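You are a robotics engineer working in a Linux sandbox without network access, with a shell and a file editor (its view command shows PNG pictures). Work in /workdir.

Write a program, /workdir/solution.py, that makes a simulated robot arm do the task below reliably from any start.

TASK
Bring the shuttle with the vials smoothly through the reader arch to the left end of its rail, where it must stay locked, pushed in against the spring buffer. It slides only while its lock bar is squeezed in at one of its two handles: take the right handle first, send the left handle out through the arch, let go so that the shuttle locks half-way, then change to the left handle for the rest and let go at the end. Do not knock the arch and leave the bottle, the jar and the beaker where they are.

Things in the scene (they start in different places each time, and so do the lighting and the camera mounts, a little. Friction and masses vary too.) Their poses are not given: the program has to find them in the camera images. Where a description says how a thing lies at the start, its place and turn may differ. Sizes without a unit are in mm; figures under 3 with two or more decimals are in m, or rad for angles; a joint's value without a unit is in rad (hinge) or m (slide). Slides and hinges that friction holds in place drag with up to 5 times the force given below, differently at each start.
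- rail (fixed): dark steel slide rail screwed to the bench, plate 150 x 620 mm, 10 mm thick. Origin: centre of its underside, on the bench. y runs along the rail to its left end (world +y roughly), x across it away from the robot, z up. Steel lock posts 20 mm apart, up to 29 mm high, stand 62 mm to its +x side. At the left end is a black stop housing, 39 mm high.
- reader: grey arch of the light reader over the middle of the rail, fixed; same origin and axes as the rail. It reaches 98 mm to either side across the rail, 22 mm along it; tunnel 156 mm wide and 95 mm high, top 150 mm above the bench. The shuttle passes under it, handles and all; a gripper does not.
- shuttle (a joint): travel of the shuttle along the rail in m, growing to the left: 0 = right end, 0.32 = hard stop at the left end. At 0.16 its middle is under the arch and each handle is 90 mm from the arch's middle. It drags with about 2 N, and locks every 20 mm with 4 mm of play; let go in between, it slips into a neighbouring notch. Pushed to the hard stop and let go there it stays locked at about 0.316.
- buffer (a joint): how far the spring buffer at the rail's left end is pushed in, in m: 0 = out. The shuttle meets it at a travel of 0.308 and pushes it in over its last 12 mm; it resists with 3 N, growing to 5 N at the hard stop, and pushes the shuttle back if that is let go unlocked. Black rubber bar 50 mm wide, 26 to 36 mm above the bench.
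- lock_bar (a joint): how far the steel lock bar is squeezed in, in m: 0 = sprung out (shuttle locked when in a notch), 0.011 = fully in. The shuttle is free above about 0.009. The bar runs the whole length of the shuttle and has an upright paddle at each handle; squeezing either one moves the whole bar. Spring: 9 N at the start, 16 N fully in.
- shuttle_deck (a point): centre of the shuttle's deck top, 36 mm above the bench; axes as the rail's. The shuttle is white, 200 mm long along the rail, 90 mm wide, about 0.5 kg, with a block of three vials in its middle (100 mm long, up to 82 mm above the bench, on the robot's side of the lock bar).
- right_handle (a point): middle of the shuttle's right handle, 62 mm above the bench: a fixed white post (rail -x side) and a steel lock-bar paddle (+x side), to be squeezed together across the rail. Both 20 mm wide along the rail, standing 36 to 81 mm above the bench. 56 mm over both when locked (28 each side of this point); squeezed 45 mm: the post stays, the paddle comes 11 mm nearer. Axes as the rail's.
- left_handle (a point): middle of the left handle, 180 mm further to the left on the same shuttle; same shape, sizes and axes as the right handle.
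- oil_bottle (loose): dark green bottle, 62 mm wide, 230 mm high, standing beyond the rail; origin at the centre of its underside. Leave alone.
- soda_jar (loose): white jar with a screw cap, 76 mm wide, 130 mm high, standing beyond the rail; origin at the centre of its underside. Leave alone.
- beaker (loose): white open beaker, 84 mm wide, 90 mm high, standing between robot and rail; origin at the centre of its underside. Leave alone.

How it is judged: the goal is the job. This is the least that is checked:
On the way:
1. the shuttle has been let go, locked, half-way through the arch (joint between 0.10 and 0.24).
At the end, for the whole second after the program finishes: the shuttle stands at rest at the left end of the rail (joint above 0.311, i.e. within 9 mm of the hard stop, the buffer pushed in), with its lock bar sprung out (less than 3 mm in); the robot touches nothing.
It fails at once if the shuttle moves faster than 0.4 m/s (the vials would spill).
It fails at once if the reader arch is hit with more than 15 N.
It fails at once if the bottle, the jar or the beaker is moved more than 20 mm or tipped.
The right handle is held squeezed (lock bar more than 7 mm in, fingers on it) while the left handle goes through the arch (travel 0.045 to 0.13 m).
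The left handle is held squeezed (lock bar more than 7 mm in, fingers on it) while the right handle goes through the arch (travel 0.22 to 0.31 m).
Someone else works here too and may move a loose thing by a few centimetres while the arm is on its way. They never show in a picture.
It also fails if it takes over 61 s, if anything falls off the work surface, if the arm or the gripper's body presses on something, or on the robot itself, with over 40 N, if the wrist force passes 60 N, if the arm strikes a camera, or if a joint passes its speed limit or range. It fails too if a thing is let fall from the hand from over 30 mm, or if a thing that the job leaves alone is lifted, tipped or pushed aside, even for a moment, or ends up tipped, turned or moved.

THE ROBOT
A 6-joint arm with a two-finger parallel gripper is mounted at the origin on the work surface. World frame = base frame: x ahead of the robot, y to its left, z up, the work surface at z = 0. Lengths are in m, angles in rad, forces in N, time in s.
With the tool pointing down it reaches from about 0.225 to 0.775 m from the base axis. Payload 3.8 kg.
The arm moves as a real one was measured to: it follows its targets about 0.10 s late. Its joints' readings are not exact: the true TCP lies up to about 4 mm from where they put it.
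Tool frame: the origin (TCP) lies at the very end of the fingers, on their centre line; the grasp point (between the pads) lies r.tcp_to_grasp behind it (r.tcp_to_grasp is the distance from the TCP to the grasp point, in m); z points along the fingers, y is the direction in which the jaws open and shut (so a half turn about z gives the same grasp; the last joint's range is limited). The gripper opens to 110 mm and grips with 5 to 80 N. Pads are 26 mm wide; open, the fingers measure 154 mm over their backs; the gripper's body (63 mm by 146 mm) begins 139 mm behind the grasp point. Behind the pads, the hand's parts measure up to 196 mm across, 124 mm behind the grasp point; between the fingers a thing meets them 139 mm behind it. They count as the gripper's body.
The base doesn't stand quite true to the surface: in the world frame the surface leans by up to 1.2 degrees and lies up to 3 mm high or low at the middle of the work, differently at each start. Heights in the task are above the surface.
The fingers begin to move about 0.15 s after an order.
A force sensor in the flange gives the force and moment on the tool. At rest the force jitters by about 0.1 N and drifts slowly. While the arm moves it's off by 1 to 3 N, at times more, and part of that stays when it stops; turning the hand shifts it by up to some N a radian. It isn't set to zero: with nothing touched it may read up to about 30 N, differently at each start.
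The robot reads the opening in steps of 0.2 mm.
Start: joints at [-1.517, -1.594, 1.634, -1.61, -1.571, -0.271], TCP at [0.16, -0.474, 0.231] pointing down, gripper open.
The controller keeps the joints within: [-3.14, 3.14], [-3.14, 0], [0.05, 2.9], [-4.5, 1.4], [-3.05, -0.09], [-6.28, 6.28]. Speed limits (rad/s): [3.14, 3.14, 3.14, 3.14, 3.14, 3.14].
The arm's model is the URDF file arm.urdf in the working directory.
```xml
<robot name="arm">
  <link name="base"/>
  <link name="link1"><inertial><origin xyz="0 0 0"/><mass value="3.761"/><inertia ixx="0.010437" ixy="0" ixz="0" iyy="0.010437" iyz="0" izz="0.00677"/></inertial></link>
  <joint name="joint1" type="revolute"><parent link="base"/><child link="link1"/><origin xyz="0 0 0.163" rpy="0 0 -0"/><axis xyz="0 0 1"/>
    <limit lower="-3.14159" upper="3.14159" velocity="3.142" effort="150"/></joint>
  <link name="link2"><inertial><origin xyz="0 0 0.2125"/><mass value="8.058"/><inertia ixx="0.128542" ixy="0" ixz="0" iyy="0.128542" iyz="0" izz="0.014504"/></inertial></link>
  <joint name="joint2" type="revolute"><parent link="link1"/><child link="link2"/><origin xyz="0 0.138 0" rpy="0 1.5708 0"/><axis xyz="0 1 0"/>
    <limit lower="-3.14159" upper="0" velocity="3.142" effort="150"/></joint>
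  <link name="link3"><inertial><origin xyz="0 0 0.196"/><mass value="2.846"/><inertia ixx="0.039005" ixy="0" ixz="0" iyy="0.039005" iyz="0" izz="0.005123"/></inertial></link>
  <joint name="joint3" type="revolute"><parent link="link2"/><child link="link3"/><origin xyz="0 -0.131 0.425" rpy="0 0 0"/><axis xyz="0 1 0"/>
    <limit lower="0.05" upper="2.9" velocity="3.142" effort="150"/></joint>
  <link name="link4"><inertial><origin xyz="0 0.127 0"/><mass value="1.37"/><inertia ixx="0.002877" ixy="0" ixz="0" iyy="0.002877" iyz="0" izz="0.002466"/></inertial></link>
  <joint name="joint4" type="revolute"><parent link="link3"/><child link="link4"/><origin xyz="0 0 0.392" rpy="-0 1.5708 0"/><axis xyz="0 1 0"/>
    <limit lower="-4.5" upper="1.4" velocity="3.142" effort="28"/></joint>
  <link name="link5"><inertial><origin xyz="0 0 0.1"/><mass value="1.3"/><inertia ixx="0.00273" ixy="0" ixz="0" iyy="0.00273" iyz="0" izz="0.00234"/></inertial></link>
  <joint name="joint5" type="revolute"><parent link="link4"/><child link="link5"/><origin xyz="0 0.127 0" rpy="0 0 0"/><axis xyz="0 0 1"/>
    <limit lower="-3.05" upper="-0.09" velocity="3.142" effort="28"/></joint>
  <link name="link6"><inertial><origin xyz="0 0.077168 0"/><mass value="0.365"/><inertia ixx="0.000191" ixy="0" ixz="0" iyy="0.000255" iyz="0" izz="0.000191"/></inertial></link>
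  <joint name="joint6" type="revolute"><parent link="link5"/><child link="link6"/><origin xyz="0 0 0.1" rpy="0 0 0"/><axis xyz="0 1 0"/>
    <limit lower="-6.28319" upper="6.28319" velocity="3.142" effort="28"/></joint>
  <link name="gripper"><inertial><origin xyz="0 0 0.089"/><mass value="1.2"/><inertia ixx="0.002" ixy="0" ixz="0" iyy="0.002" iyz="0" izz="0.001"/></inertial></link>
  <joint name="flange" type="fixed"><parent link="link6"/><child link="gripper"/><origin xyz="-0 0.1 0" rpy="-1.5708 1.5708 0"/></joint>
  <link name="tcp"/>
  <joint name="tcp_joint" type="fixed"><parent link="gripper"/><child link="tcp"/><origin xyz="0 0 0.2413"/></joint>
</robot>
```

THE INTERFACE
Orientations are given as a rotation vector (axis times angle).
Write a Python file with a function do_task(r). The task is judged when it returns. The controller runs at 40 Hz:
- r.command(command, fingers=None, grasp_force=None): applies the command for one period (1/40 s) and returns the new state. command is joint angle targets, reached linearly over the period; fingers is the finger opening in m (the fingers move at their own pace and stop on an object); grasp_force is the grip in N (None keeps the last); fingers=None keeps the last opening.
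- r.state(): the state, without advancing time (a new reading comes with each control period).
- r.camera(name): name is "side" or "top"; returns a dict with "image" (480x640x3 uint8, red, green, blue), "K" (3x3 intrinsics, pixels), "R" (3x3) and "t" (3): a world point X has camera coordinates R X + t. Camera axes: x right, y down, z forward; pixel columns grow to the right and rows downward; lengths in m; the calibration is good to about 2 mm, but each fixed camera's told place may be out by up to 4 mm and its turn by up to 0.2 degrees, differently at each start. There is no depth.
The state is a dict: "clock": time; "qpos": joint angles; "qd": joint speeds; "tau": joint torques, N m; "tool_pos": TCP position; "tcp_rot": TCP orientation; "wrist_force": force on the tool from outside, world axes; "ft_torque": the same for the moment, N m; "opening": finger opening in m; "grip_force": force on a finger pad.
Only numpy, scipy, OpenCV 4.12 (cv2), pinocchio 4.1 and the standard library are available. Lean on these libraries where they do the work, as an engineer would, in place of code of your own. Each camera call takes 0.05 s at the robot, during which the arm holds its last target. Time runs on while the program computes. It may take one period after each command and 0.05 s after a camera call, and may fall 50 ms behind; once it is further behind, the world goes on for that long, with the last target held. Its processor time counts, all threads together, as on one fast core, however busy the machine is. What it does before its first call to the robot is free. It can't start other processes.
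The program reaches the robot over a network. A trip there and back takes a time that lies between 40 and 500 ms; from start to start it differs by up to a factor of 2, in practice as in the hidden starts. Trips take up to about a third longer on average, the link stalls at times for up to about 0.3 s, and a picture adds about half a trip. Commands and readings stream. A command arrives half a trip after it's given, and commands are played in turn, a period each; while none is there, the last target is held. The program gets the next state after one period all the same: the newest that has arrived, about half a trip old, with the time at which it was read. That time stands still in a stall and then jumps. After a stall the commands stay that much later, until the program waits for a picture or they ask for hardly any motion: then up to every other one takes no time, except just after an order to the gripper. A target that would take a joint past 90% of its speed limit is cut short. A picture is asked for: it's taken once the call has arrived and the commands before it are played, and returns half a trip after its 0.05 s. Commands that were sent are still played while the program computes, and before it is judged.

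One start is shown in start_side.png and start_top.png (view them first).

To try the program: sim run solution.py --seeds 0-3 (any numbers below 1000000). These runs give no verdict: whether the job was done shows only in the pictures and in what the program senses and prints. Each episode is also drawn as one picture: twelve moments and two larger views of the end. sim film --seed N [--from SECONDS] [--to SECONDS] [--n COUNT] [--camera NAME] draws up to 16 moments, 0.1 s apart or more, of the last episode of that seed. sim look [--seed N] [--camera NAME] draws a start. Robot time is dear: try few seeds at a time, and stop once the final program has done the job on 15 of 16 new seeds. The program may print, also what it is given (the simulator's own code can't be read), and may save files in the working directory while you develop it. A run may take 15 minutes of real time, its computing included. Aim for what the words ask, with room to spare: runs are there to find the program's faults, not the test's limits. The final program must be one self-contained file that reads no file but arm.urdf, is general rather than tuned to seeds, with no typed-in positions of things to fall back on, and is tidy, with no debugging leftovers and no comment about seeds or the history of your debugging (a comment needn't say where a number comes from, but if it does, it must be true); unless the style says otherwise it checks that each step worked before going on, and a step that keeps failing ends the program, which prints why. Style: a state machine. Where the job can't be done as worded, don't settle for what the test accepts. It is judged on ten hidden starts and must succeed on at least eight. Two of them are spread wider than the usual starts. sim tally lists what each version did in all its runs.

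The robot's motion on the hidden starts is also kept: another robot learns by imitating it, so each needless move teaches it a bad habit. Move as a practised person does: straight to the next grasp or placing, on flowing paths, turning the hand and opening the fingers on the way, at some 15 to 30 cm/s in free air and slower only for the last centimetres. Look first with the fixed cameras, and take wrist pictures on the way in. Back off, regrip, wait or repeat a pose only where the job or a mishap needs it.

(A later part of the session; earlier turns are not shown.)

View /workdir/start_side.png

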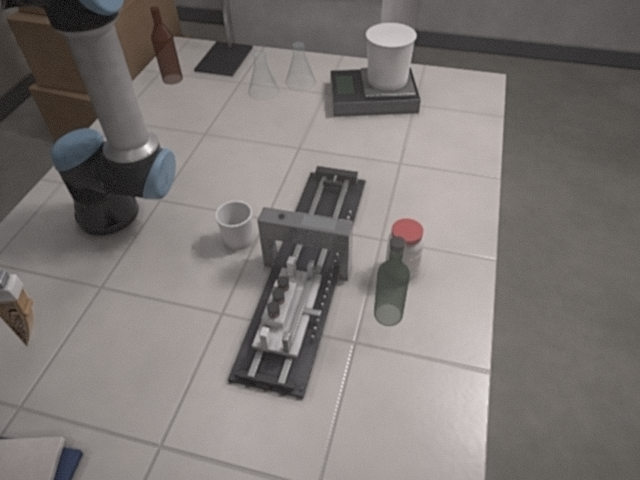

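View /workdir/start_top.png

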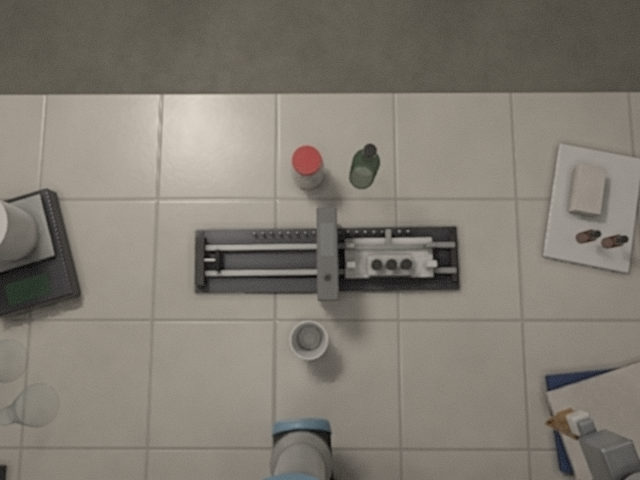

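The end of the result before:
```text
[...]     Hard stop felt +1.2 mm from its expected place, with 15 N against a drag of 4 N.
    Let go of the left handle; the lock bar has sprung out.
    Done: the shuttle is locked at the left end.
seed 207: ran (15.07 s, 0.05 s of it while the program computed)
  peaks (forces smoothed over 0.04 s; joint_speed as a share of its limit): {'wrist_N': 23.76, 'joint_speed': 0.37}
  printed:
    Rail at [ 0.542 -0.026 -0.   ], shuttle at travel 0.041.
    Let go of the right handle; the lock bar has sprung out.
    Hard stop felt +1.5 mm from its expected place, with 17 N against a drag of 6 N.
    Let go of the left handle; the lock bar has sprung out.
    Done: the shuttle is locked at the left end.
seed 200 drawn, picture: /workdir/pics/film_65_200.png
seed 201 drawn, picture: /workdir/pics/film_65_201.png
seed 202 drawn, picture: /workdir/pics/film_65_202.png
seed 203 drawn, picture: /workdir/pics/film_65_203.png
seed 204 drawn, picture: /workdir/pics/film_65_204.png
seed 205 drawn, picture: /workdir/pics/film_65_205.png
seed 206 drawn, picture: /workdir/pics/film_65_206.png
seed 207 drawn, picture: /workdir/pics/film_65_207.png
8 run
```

```bash
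cd /workdir; sim run solution.py --seeds 208-215 | grep -v "Let go\|printed\|drawn"; sim tally | tail -4; python3 - <<'E'
import cv2,glob,numpy as np
ims=[]
for s in range(200,216):
    im=cv2.imread(glob.glob(f'pics/film_*_{s}.png')[0]); a=im[675:]
    t=np.hstack([a[90:370,60:460],a[80:360,740:1100]]); cv2.putText(t,str(s),(5,20),0,.7,(0,255,255),2); ims.append(t)
for k in (0,1): cv2.imwrite(f'pics/end{k}.png',cv2.resize(np.vstack([np.hstack(ims[i:i+2]) for i in range(8*k,8*k+8,2)]),None,fx=1.3,fy=1.3,interpolation=cv2.INTER_CUBIC))
E
sim film --seed 207 --from 5.5 --to 9.5 --n 12
```

View /workdir/pics/end0.png

View /workdir/pics/end1.png

```text
seed 208: ran (15.86 s)
  peaks (forces smoothed over 0.04 s; joint_speed as a share of its limit): {'wrist_N': 25.0, 'joint_speed': 0.2}
    Rail at [ 0.58  -0.043 -0.002], shuttle at travel 0.037.
    Hard stop felt +1.8 mm from its expected place, with 21 N against a drag of 10 N.
    Done: the shuttle is locked at the left end.
seed 209: ran (15.89 s, 0.05 s of it while the program computed)
  peaks (forces smoothed over 0.04 s; joint_speed as a share of its limit): {'wrist_N': 22.13, 'joint_speed': 0.26}
    Rail at [ 0.67  -0.048 -0.   ], shuttle at travel 0.000.
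    Hard stop felt +1.8 mm from its expected place, with 19 N against a drag of 7 N.
    Done: the shuttle is locked at the left end.
seed 210: ran (15.37 s, 0.05 s of it while the program computed)
  peaks (forces smoothed over 0.04 s; joint_speed as a share of its limit): {'wrist_N': 24.36, 'joint_speed': 0.23}
    Rail at [ 0.463  0.121 -0.002], shuttle at travel 0.000.
    Hard stop felt +0.4 mm from its expected place, with 18 N against a drag of 6 N.
    Done: the shuttle is locked at the left end.
seed 211: ran (15.13 s)
  peaks (forces smoothed over 0.04 s; joint_speed as a share of its limit): {'wrist_N': 21.29, 'joint_speed': 0.32}
    Rail at [ 0.659 -0.101 -0.003], shuttle at travel 0.016.
    Hard stop felt -0.1 mm from its expected place, with 15 N against a drag of 4 N.
    Done: the shuttle is locked at the left end.
seed 212: ran (15.07 s)
  peaks (forces smoothed over 0.04 s; joint_speed as a share of its limit): {'wrist_N': 24.21, 'joint_speed': 0.28}
    Rail at [ 0.6   -0.024 -0.   ], shuttle at travel 0.037.
    Hard stop felt +2.4 mm from its expected place, with 21 N against a drag of 10 N.
    Done: the shuttle is locked at the left end.
seed 213: ran (15.37 s)
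  peaks (forces smoothed over 0.04 s; joint_speed as a share of its limit): {'wrist_N': 22.71, 'joint_speed': 0.22}
    Rail at [ 0.492  0.119 -0.002], shuttle at travel 0.020.
    Hard stop felt +0.6 mm from its expected place, with 16 N against a drag of 5 N.
    Done: the shuttle is locked at the left end.
seed 214: ran (14.31 s, 0.06 s of it while the program computed)
  peaks (forces smoothed over 0.04 s; joint_speed as a share of its limit): {'wrist_N': 20.56, 'joint_speed': 0.25}
    Rail at [ 0.597  0.068 -0.   ], shuttle at travel 0.016.
    Hard stop felt -0.0 mm from its expected place, with 15 N against a drag of 4 N.
    Done: the shuttle is locked at the left end.
seed 215: ran (14.84 s, 0.06 s of it while the program computed)
  peaks (forces smoothed over 0.04 s; joint_speed as a share of its limit): {'wrist_N': 23.01, 'joint_speed': 0.22}
    Rail at [ 0.555 -0.04   0.001], shuttle at travel 0.041.
    Hard stop felt +2.4 mm from its expected place, with 20 N against a drag of 9 N.
    Done: the shuttle is locked at the left end.
8 run
version 7, dev/logged.py: 1 runs, on seeds 8; peak wrist force 24 N, highest fall 0 mm, largest shift of a thing to be left alone 0 mm
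version 8, dev/logged.py: 1 runs, on seeds 8; peak wrist force 25 N, highest fall 0 mm, largest shift of a thing to be left alone 0 mm
version 9, dev/cap.py: 36 runs, on seeds 100-135; peak wrist force 0 N, highest fall 0 mm, largest shift of a thing to be left alone 0 mm
version 10, solution.py as it stands: 16 runs, on seeds 200-215; peak wrist force 25 N, highest fall 0 mm, largest shift of a thing to be left alone 0 mm
picture: /workdir/pics/part_0_207.png
```

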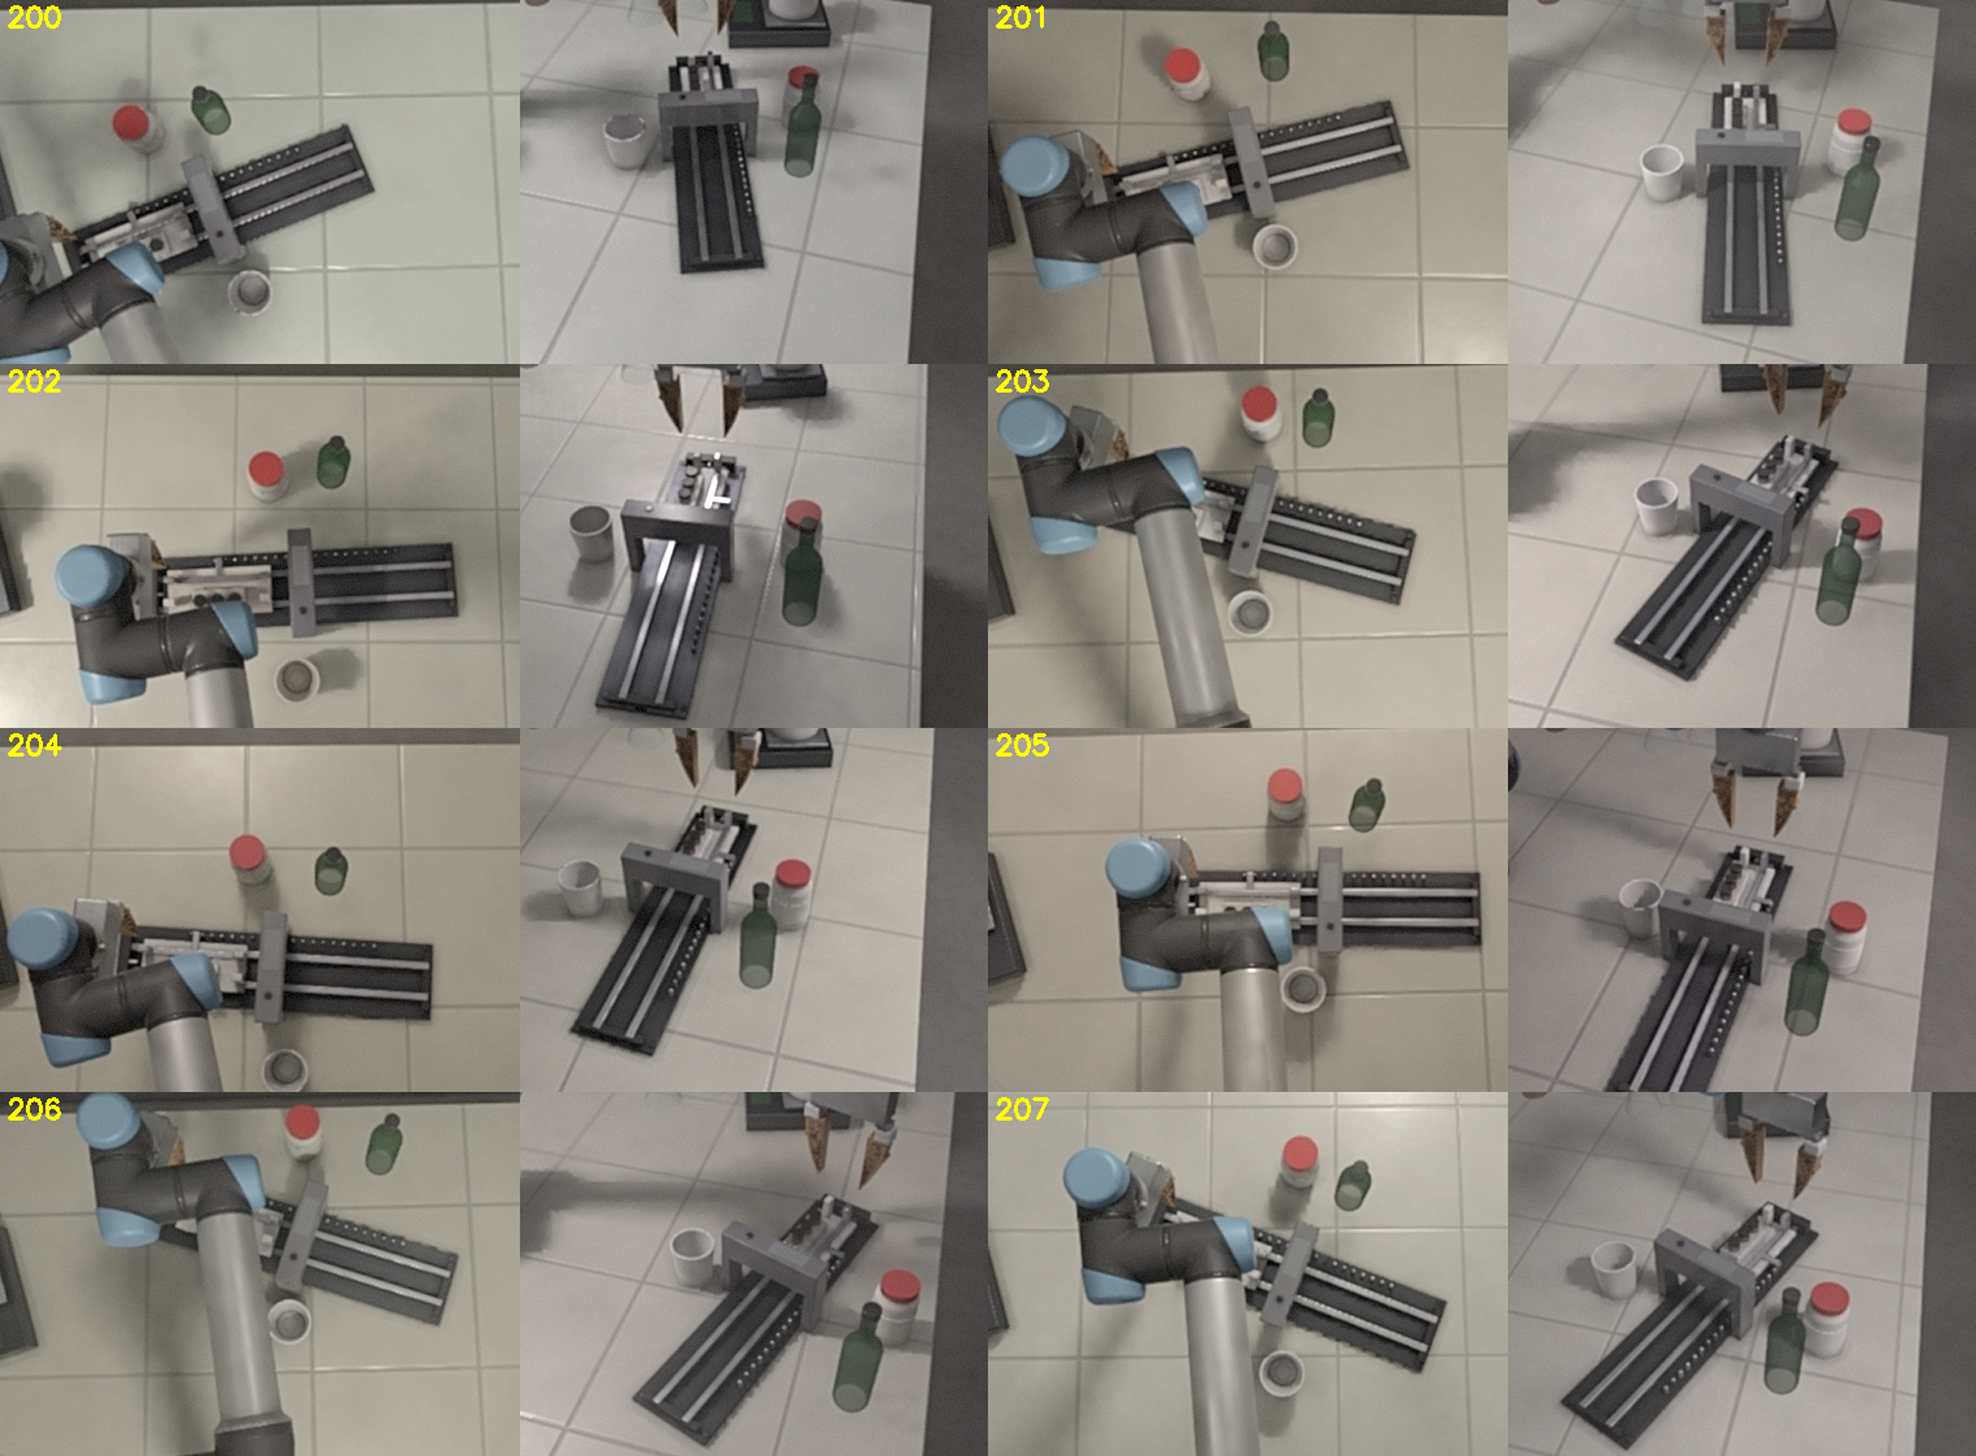

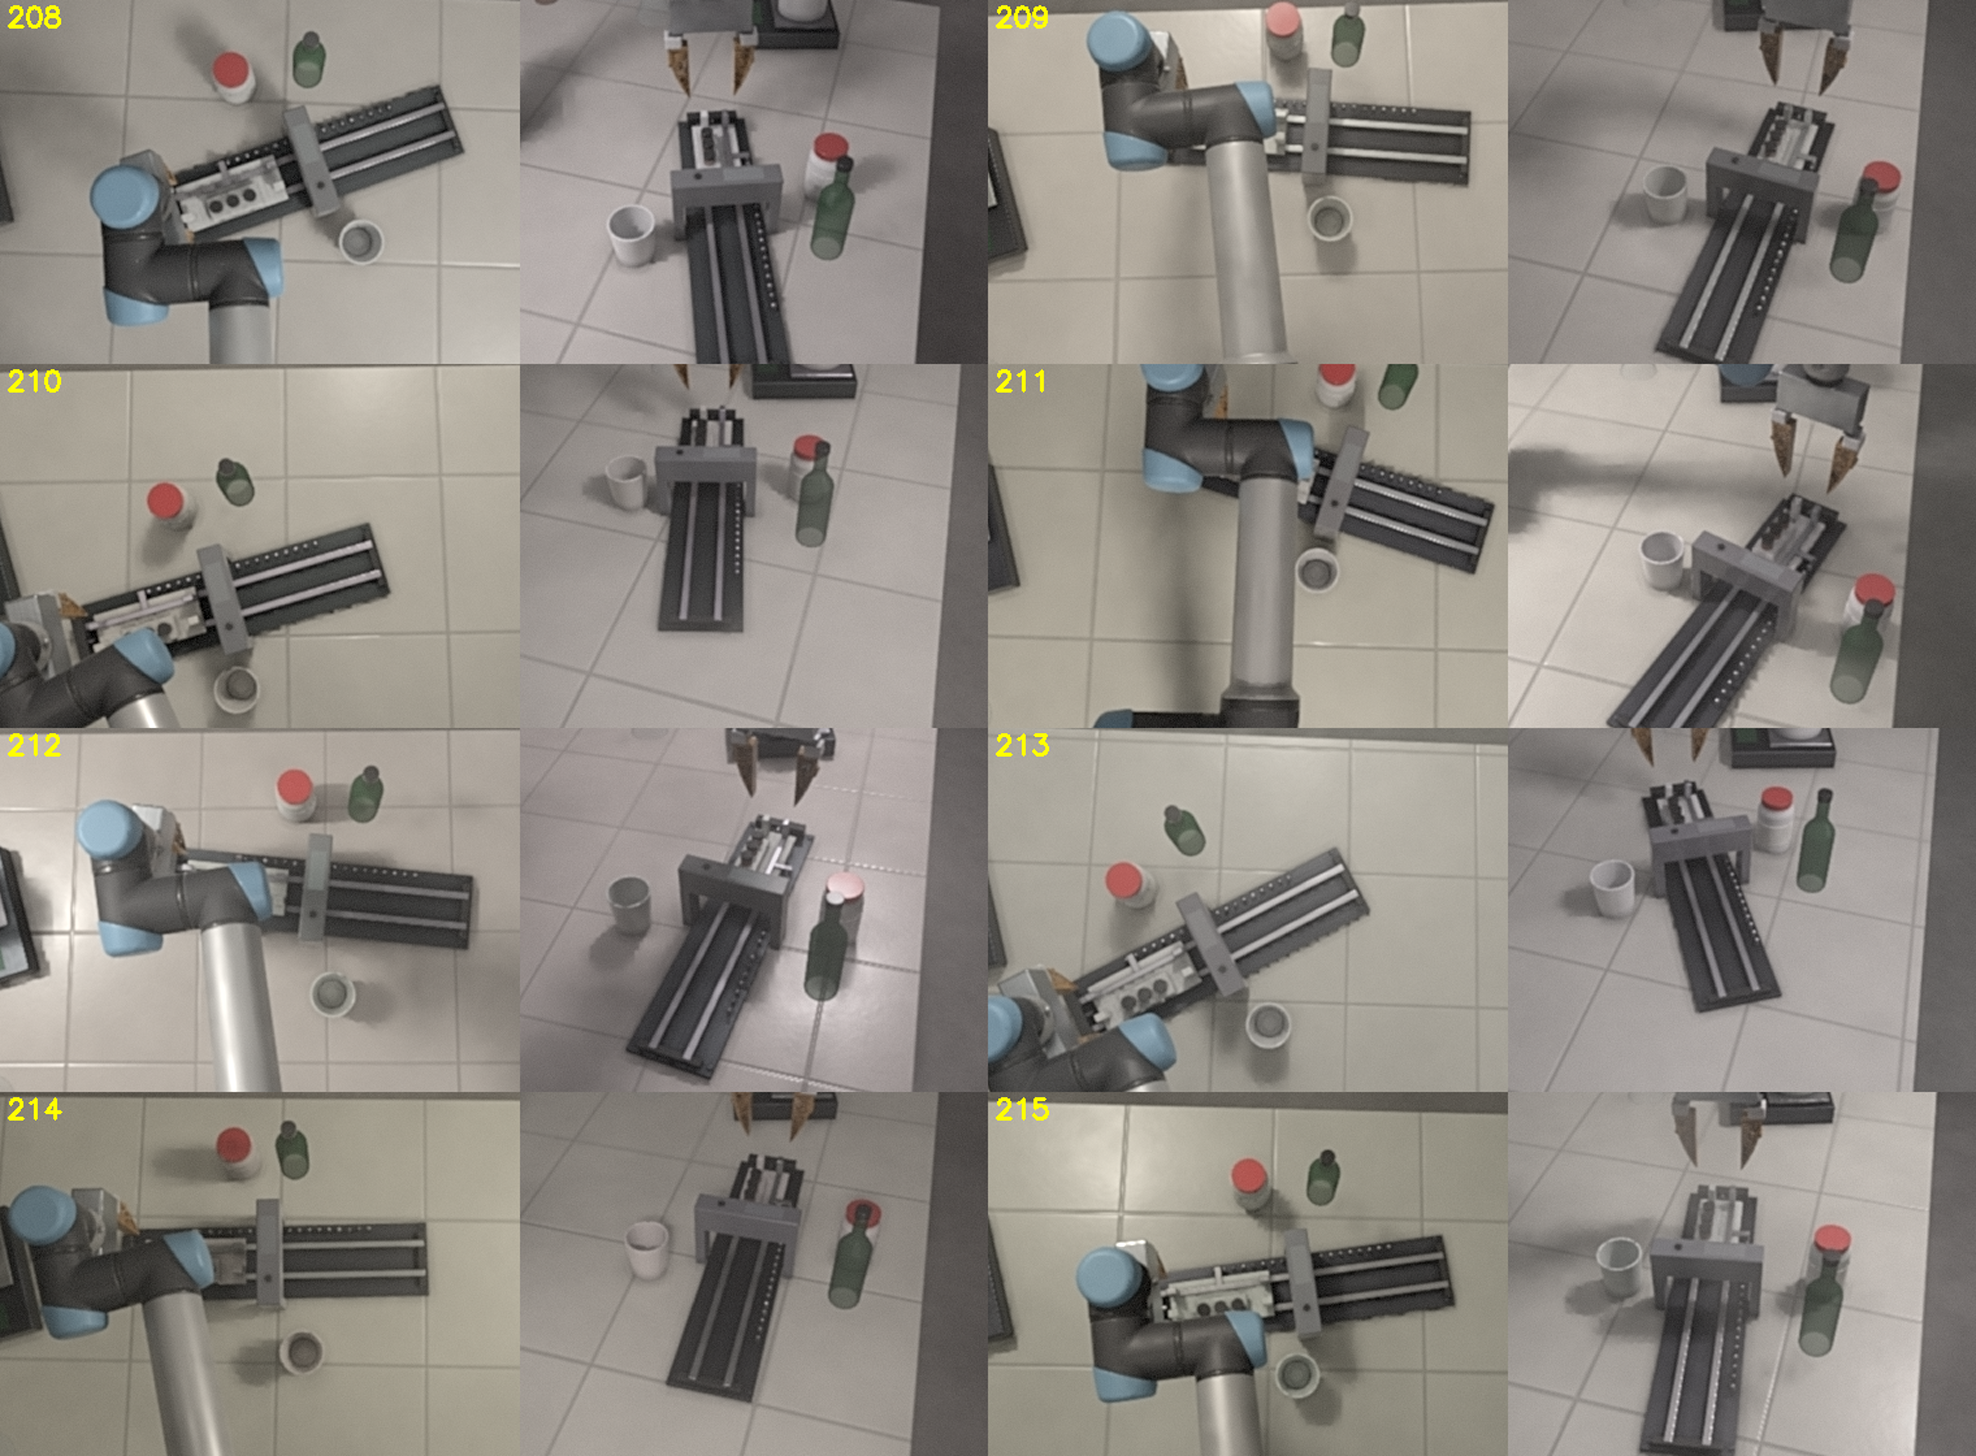

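View /workdir/pics/part_0_207.png

```bash
cd /workdir; sim tally; sed -n 1,66p solution.py; rm -rf __pycache__
```

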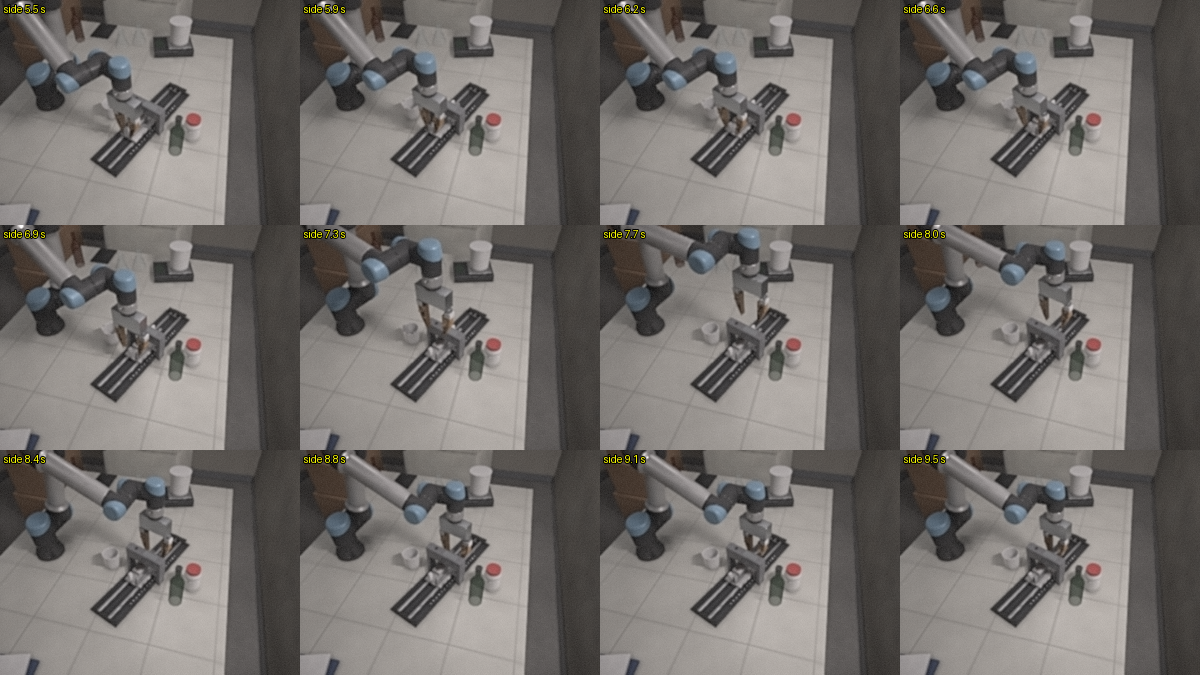

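```text
version 1, dev/cap.py: 12 runs, on seeds 0-11; peak wrist force 0 N, highest fall 0 mm, largest shift of a thing to be left alone 0 mm
version 2, dev/logged.py: 1 runs, on seeds 0; peak wrist force 37 N, highest fall 0 mm, largest shift of a thing to be left alone 0 mm
version 3, dev/logged.py: 3 runs, on seeds 1-3; peak wrist force 24 N, highest fall 0 mm, largest shift of a thing to be left alone 0 mm
version 4, dev/logged.py: 1 runs, on seeds 5; peak wrist force 23 N, highest fall 0 mm, largest shift of a thing to be left alone 0 mm
version 5, dev/logged.py: 1 runs, on seeds 6; peak wrist force 44 N, highest fall 0 mm, largest shift of a thing to be left alone 0 mm
version 6, dev/logged.py: 1 runs, on seeds 7; peak wrist force 23 N, highest fall 0 mm, largest shift of a thing to be left alone 0 mm
version 7, dev/logged.py: 1 runs, on seeds 8; peak wrist force 24 N, highest fall 0 mm, largest shift of a thing to be left alone 0 mm
version 8, dev/logged.py: 1 runs, on seeds 8; peak wrist force 25 N, highest fall 0 mm, largest shift of a thing to be left alone 0 mm
version 9, dev/cap.py: 36 runs, on seeds 100-135; peak wrist force 0 N, highest fall 0 mm, largest shift of a thing to be left alone 0 mm
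version 10, solution.py as it stands: 16 runs, on seeds 200-215; peak wrist force 25 N, highest fall 0 mm, largest shift of a thing to be left alone 0 mm
"""Slide the vial shuttle through the reader arch and lock it at the left end of its rail.

A state machine:
    LOOK -> REACH -> SQUEEZE -> SLIDE -> RELEASE                       (right handle)
         -> CROSS -> SQUEEZE -> SLIDE -> PUSH -> RELEASE -> RETREAT    (left handle)
The fixed cameras give the rail's pose and the shuttle's place; from the first grip on, the wrist
force and the fingers correct and check the work. The hand comes in from the right end and then
stays over the rail, which keeps it clear of the loose things beside the arch.
"""
from collections import Counter, deque
from enum import Enum, auto

import cv2
import numpy as np
import pinocchio as pin
from scipy.ndimage import gaussian_filter1d
from scipy.optimize import least_squares
from scipy.spatial.transform import Rotation, Slerp

DT = 1 / 40

# Shapes in the rail frame: x across the rail, y along it to the left, z up. Units: m, s, N.
PLATE = (0.075, 0.31, 0.010)            # half width, half length, height
ARCH = (0.098, 0.022, 0.150)            # half width, half length, height
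HOUSING_EDGE = (0.305, 0.039)           # y and z of the far top edge of the stop housing

# The shuttle, with y from its middle
VIAL_CAPS = np.array([[-0.019, y, 0.082] for y in (-0.0325, 0.0, 0.0325)])
DECK_END = np.array([0.003, -0.100, 0.036])
TONGUE = np.array([0.053, 0.0, 0.036])
HANDLE_Y = {"right": -0.09, "left": 0.09}
HANDLE_TOP = 0.081
HALF_WAY, HARD_STOP = 0.16, 0.32        # travels
HANDOVER = 0.159                        # travel within the play of the half-way notch
NUDGE = 0.004                           # further travel if the bar does not drop in there
BUFFER_FORCE = 5.0

# Vision
MIN_EDGE_POINTS = 120
MIN_CONTRAST = 0.3

# Hand
HAND_DOWN = np.array([[0.0, 1, 0], [1, 0, 0], [0, 0, -1]])      # jaws across the rail
GRIP_X = -0.0035                        # 2 mm beyond a squeezed handle's middle, where an error presses less
GRIP_Z = 0.050                          # height of the fingertips on a handle
WIDE, CLEAR, SHUT = 0.096, 0.088, 0.034  # openings: before the first grip, after it, when gripping
SQUEEZED = 0.043                        # opening read on a squeezed handle; the pads give a little
SQUEEZED_RANGE = (0.039, 0.0445)
SPRINGING_RANGE = (0.050, 0.059)        # openings at which a free paddle still presses on its finger
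FINGER_SPEED = 0.16
TOUCH_FORCE, GRIP_FORCE = 20.0, 32.0

# Motion
AIR_SPEED, NEAR_SPEED = 0.28, 0.09
SLIDE_SPEED, SLIDE_ACCEL = 0.12, 0.25
PUSH_SPEED, CREEP_SPEED = 0.012, 0.002
PUSH_ZONE = 0.007                       # slow stretch before the expected hard stop
PUSH_LEAD = 0.0035                      # how far the target may run ahead of the hand there
STOP_WINDOW = 0.010                     # how far from its expected place the stop may be met
STOP_MARGIN = 6.0                       # force beyond drag and buffer that marks the stop
BUMP_FORCE, JAM_FORCE = 15.0, 30.0
SIDE_FORCE = 12.0                       # most force across the rail with which a slide starts
YIELD_GAIN, YIELD_DEADBAND = 0.00016, 1.5   # m/s per N, and N

RETRIES = 2
```

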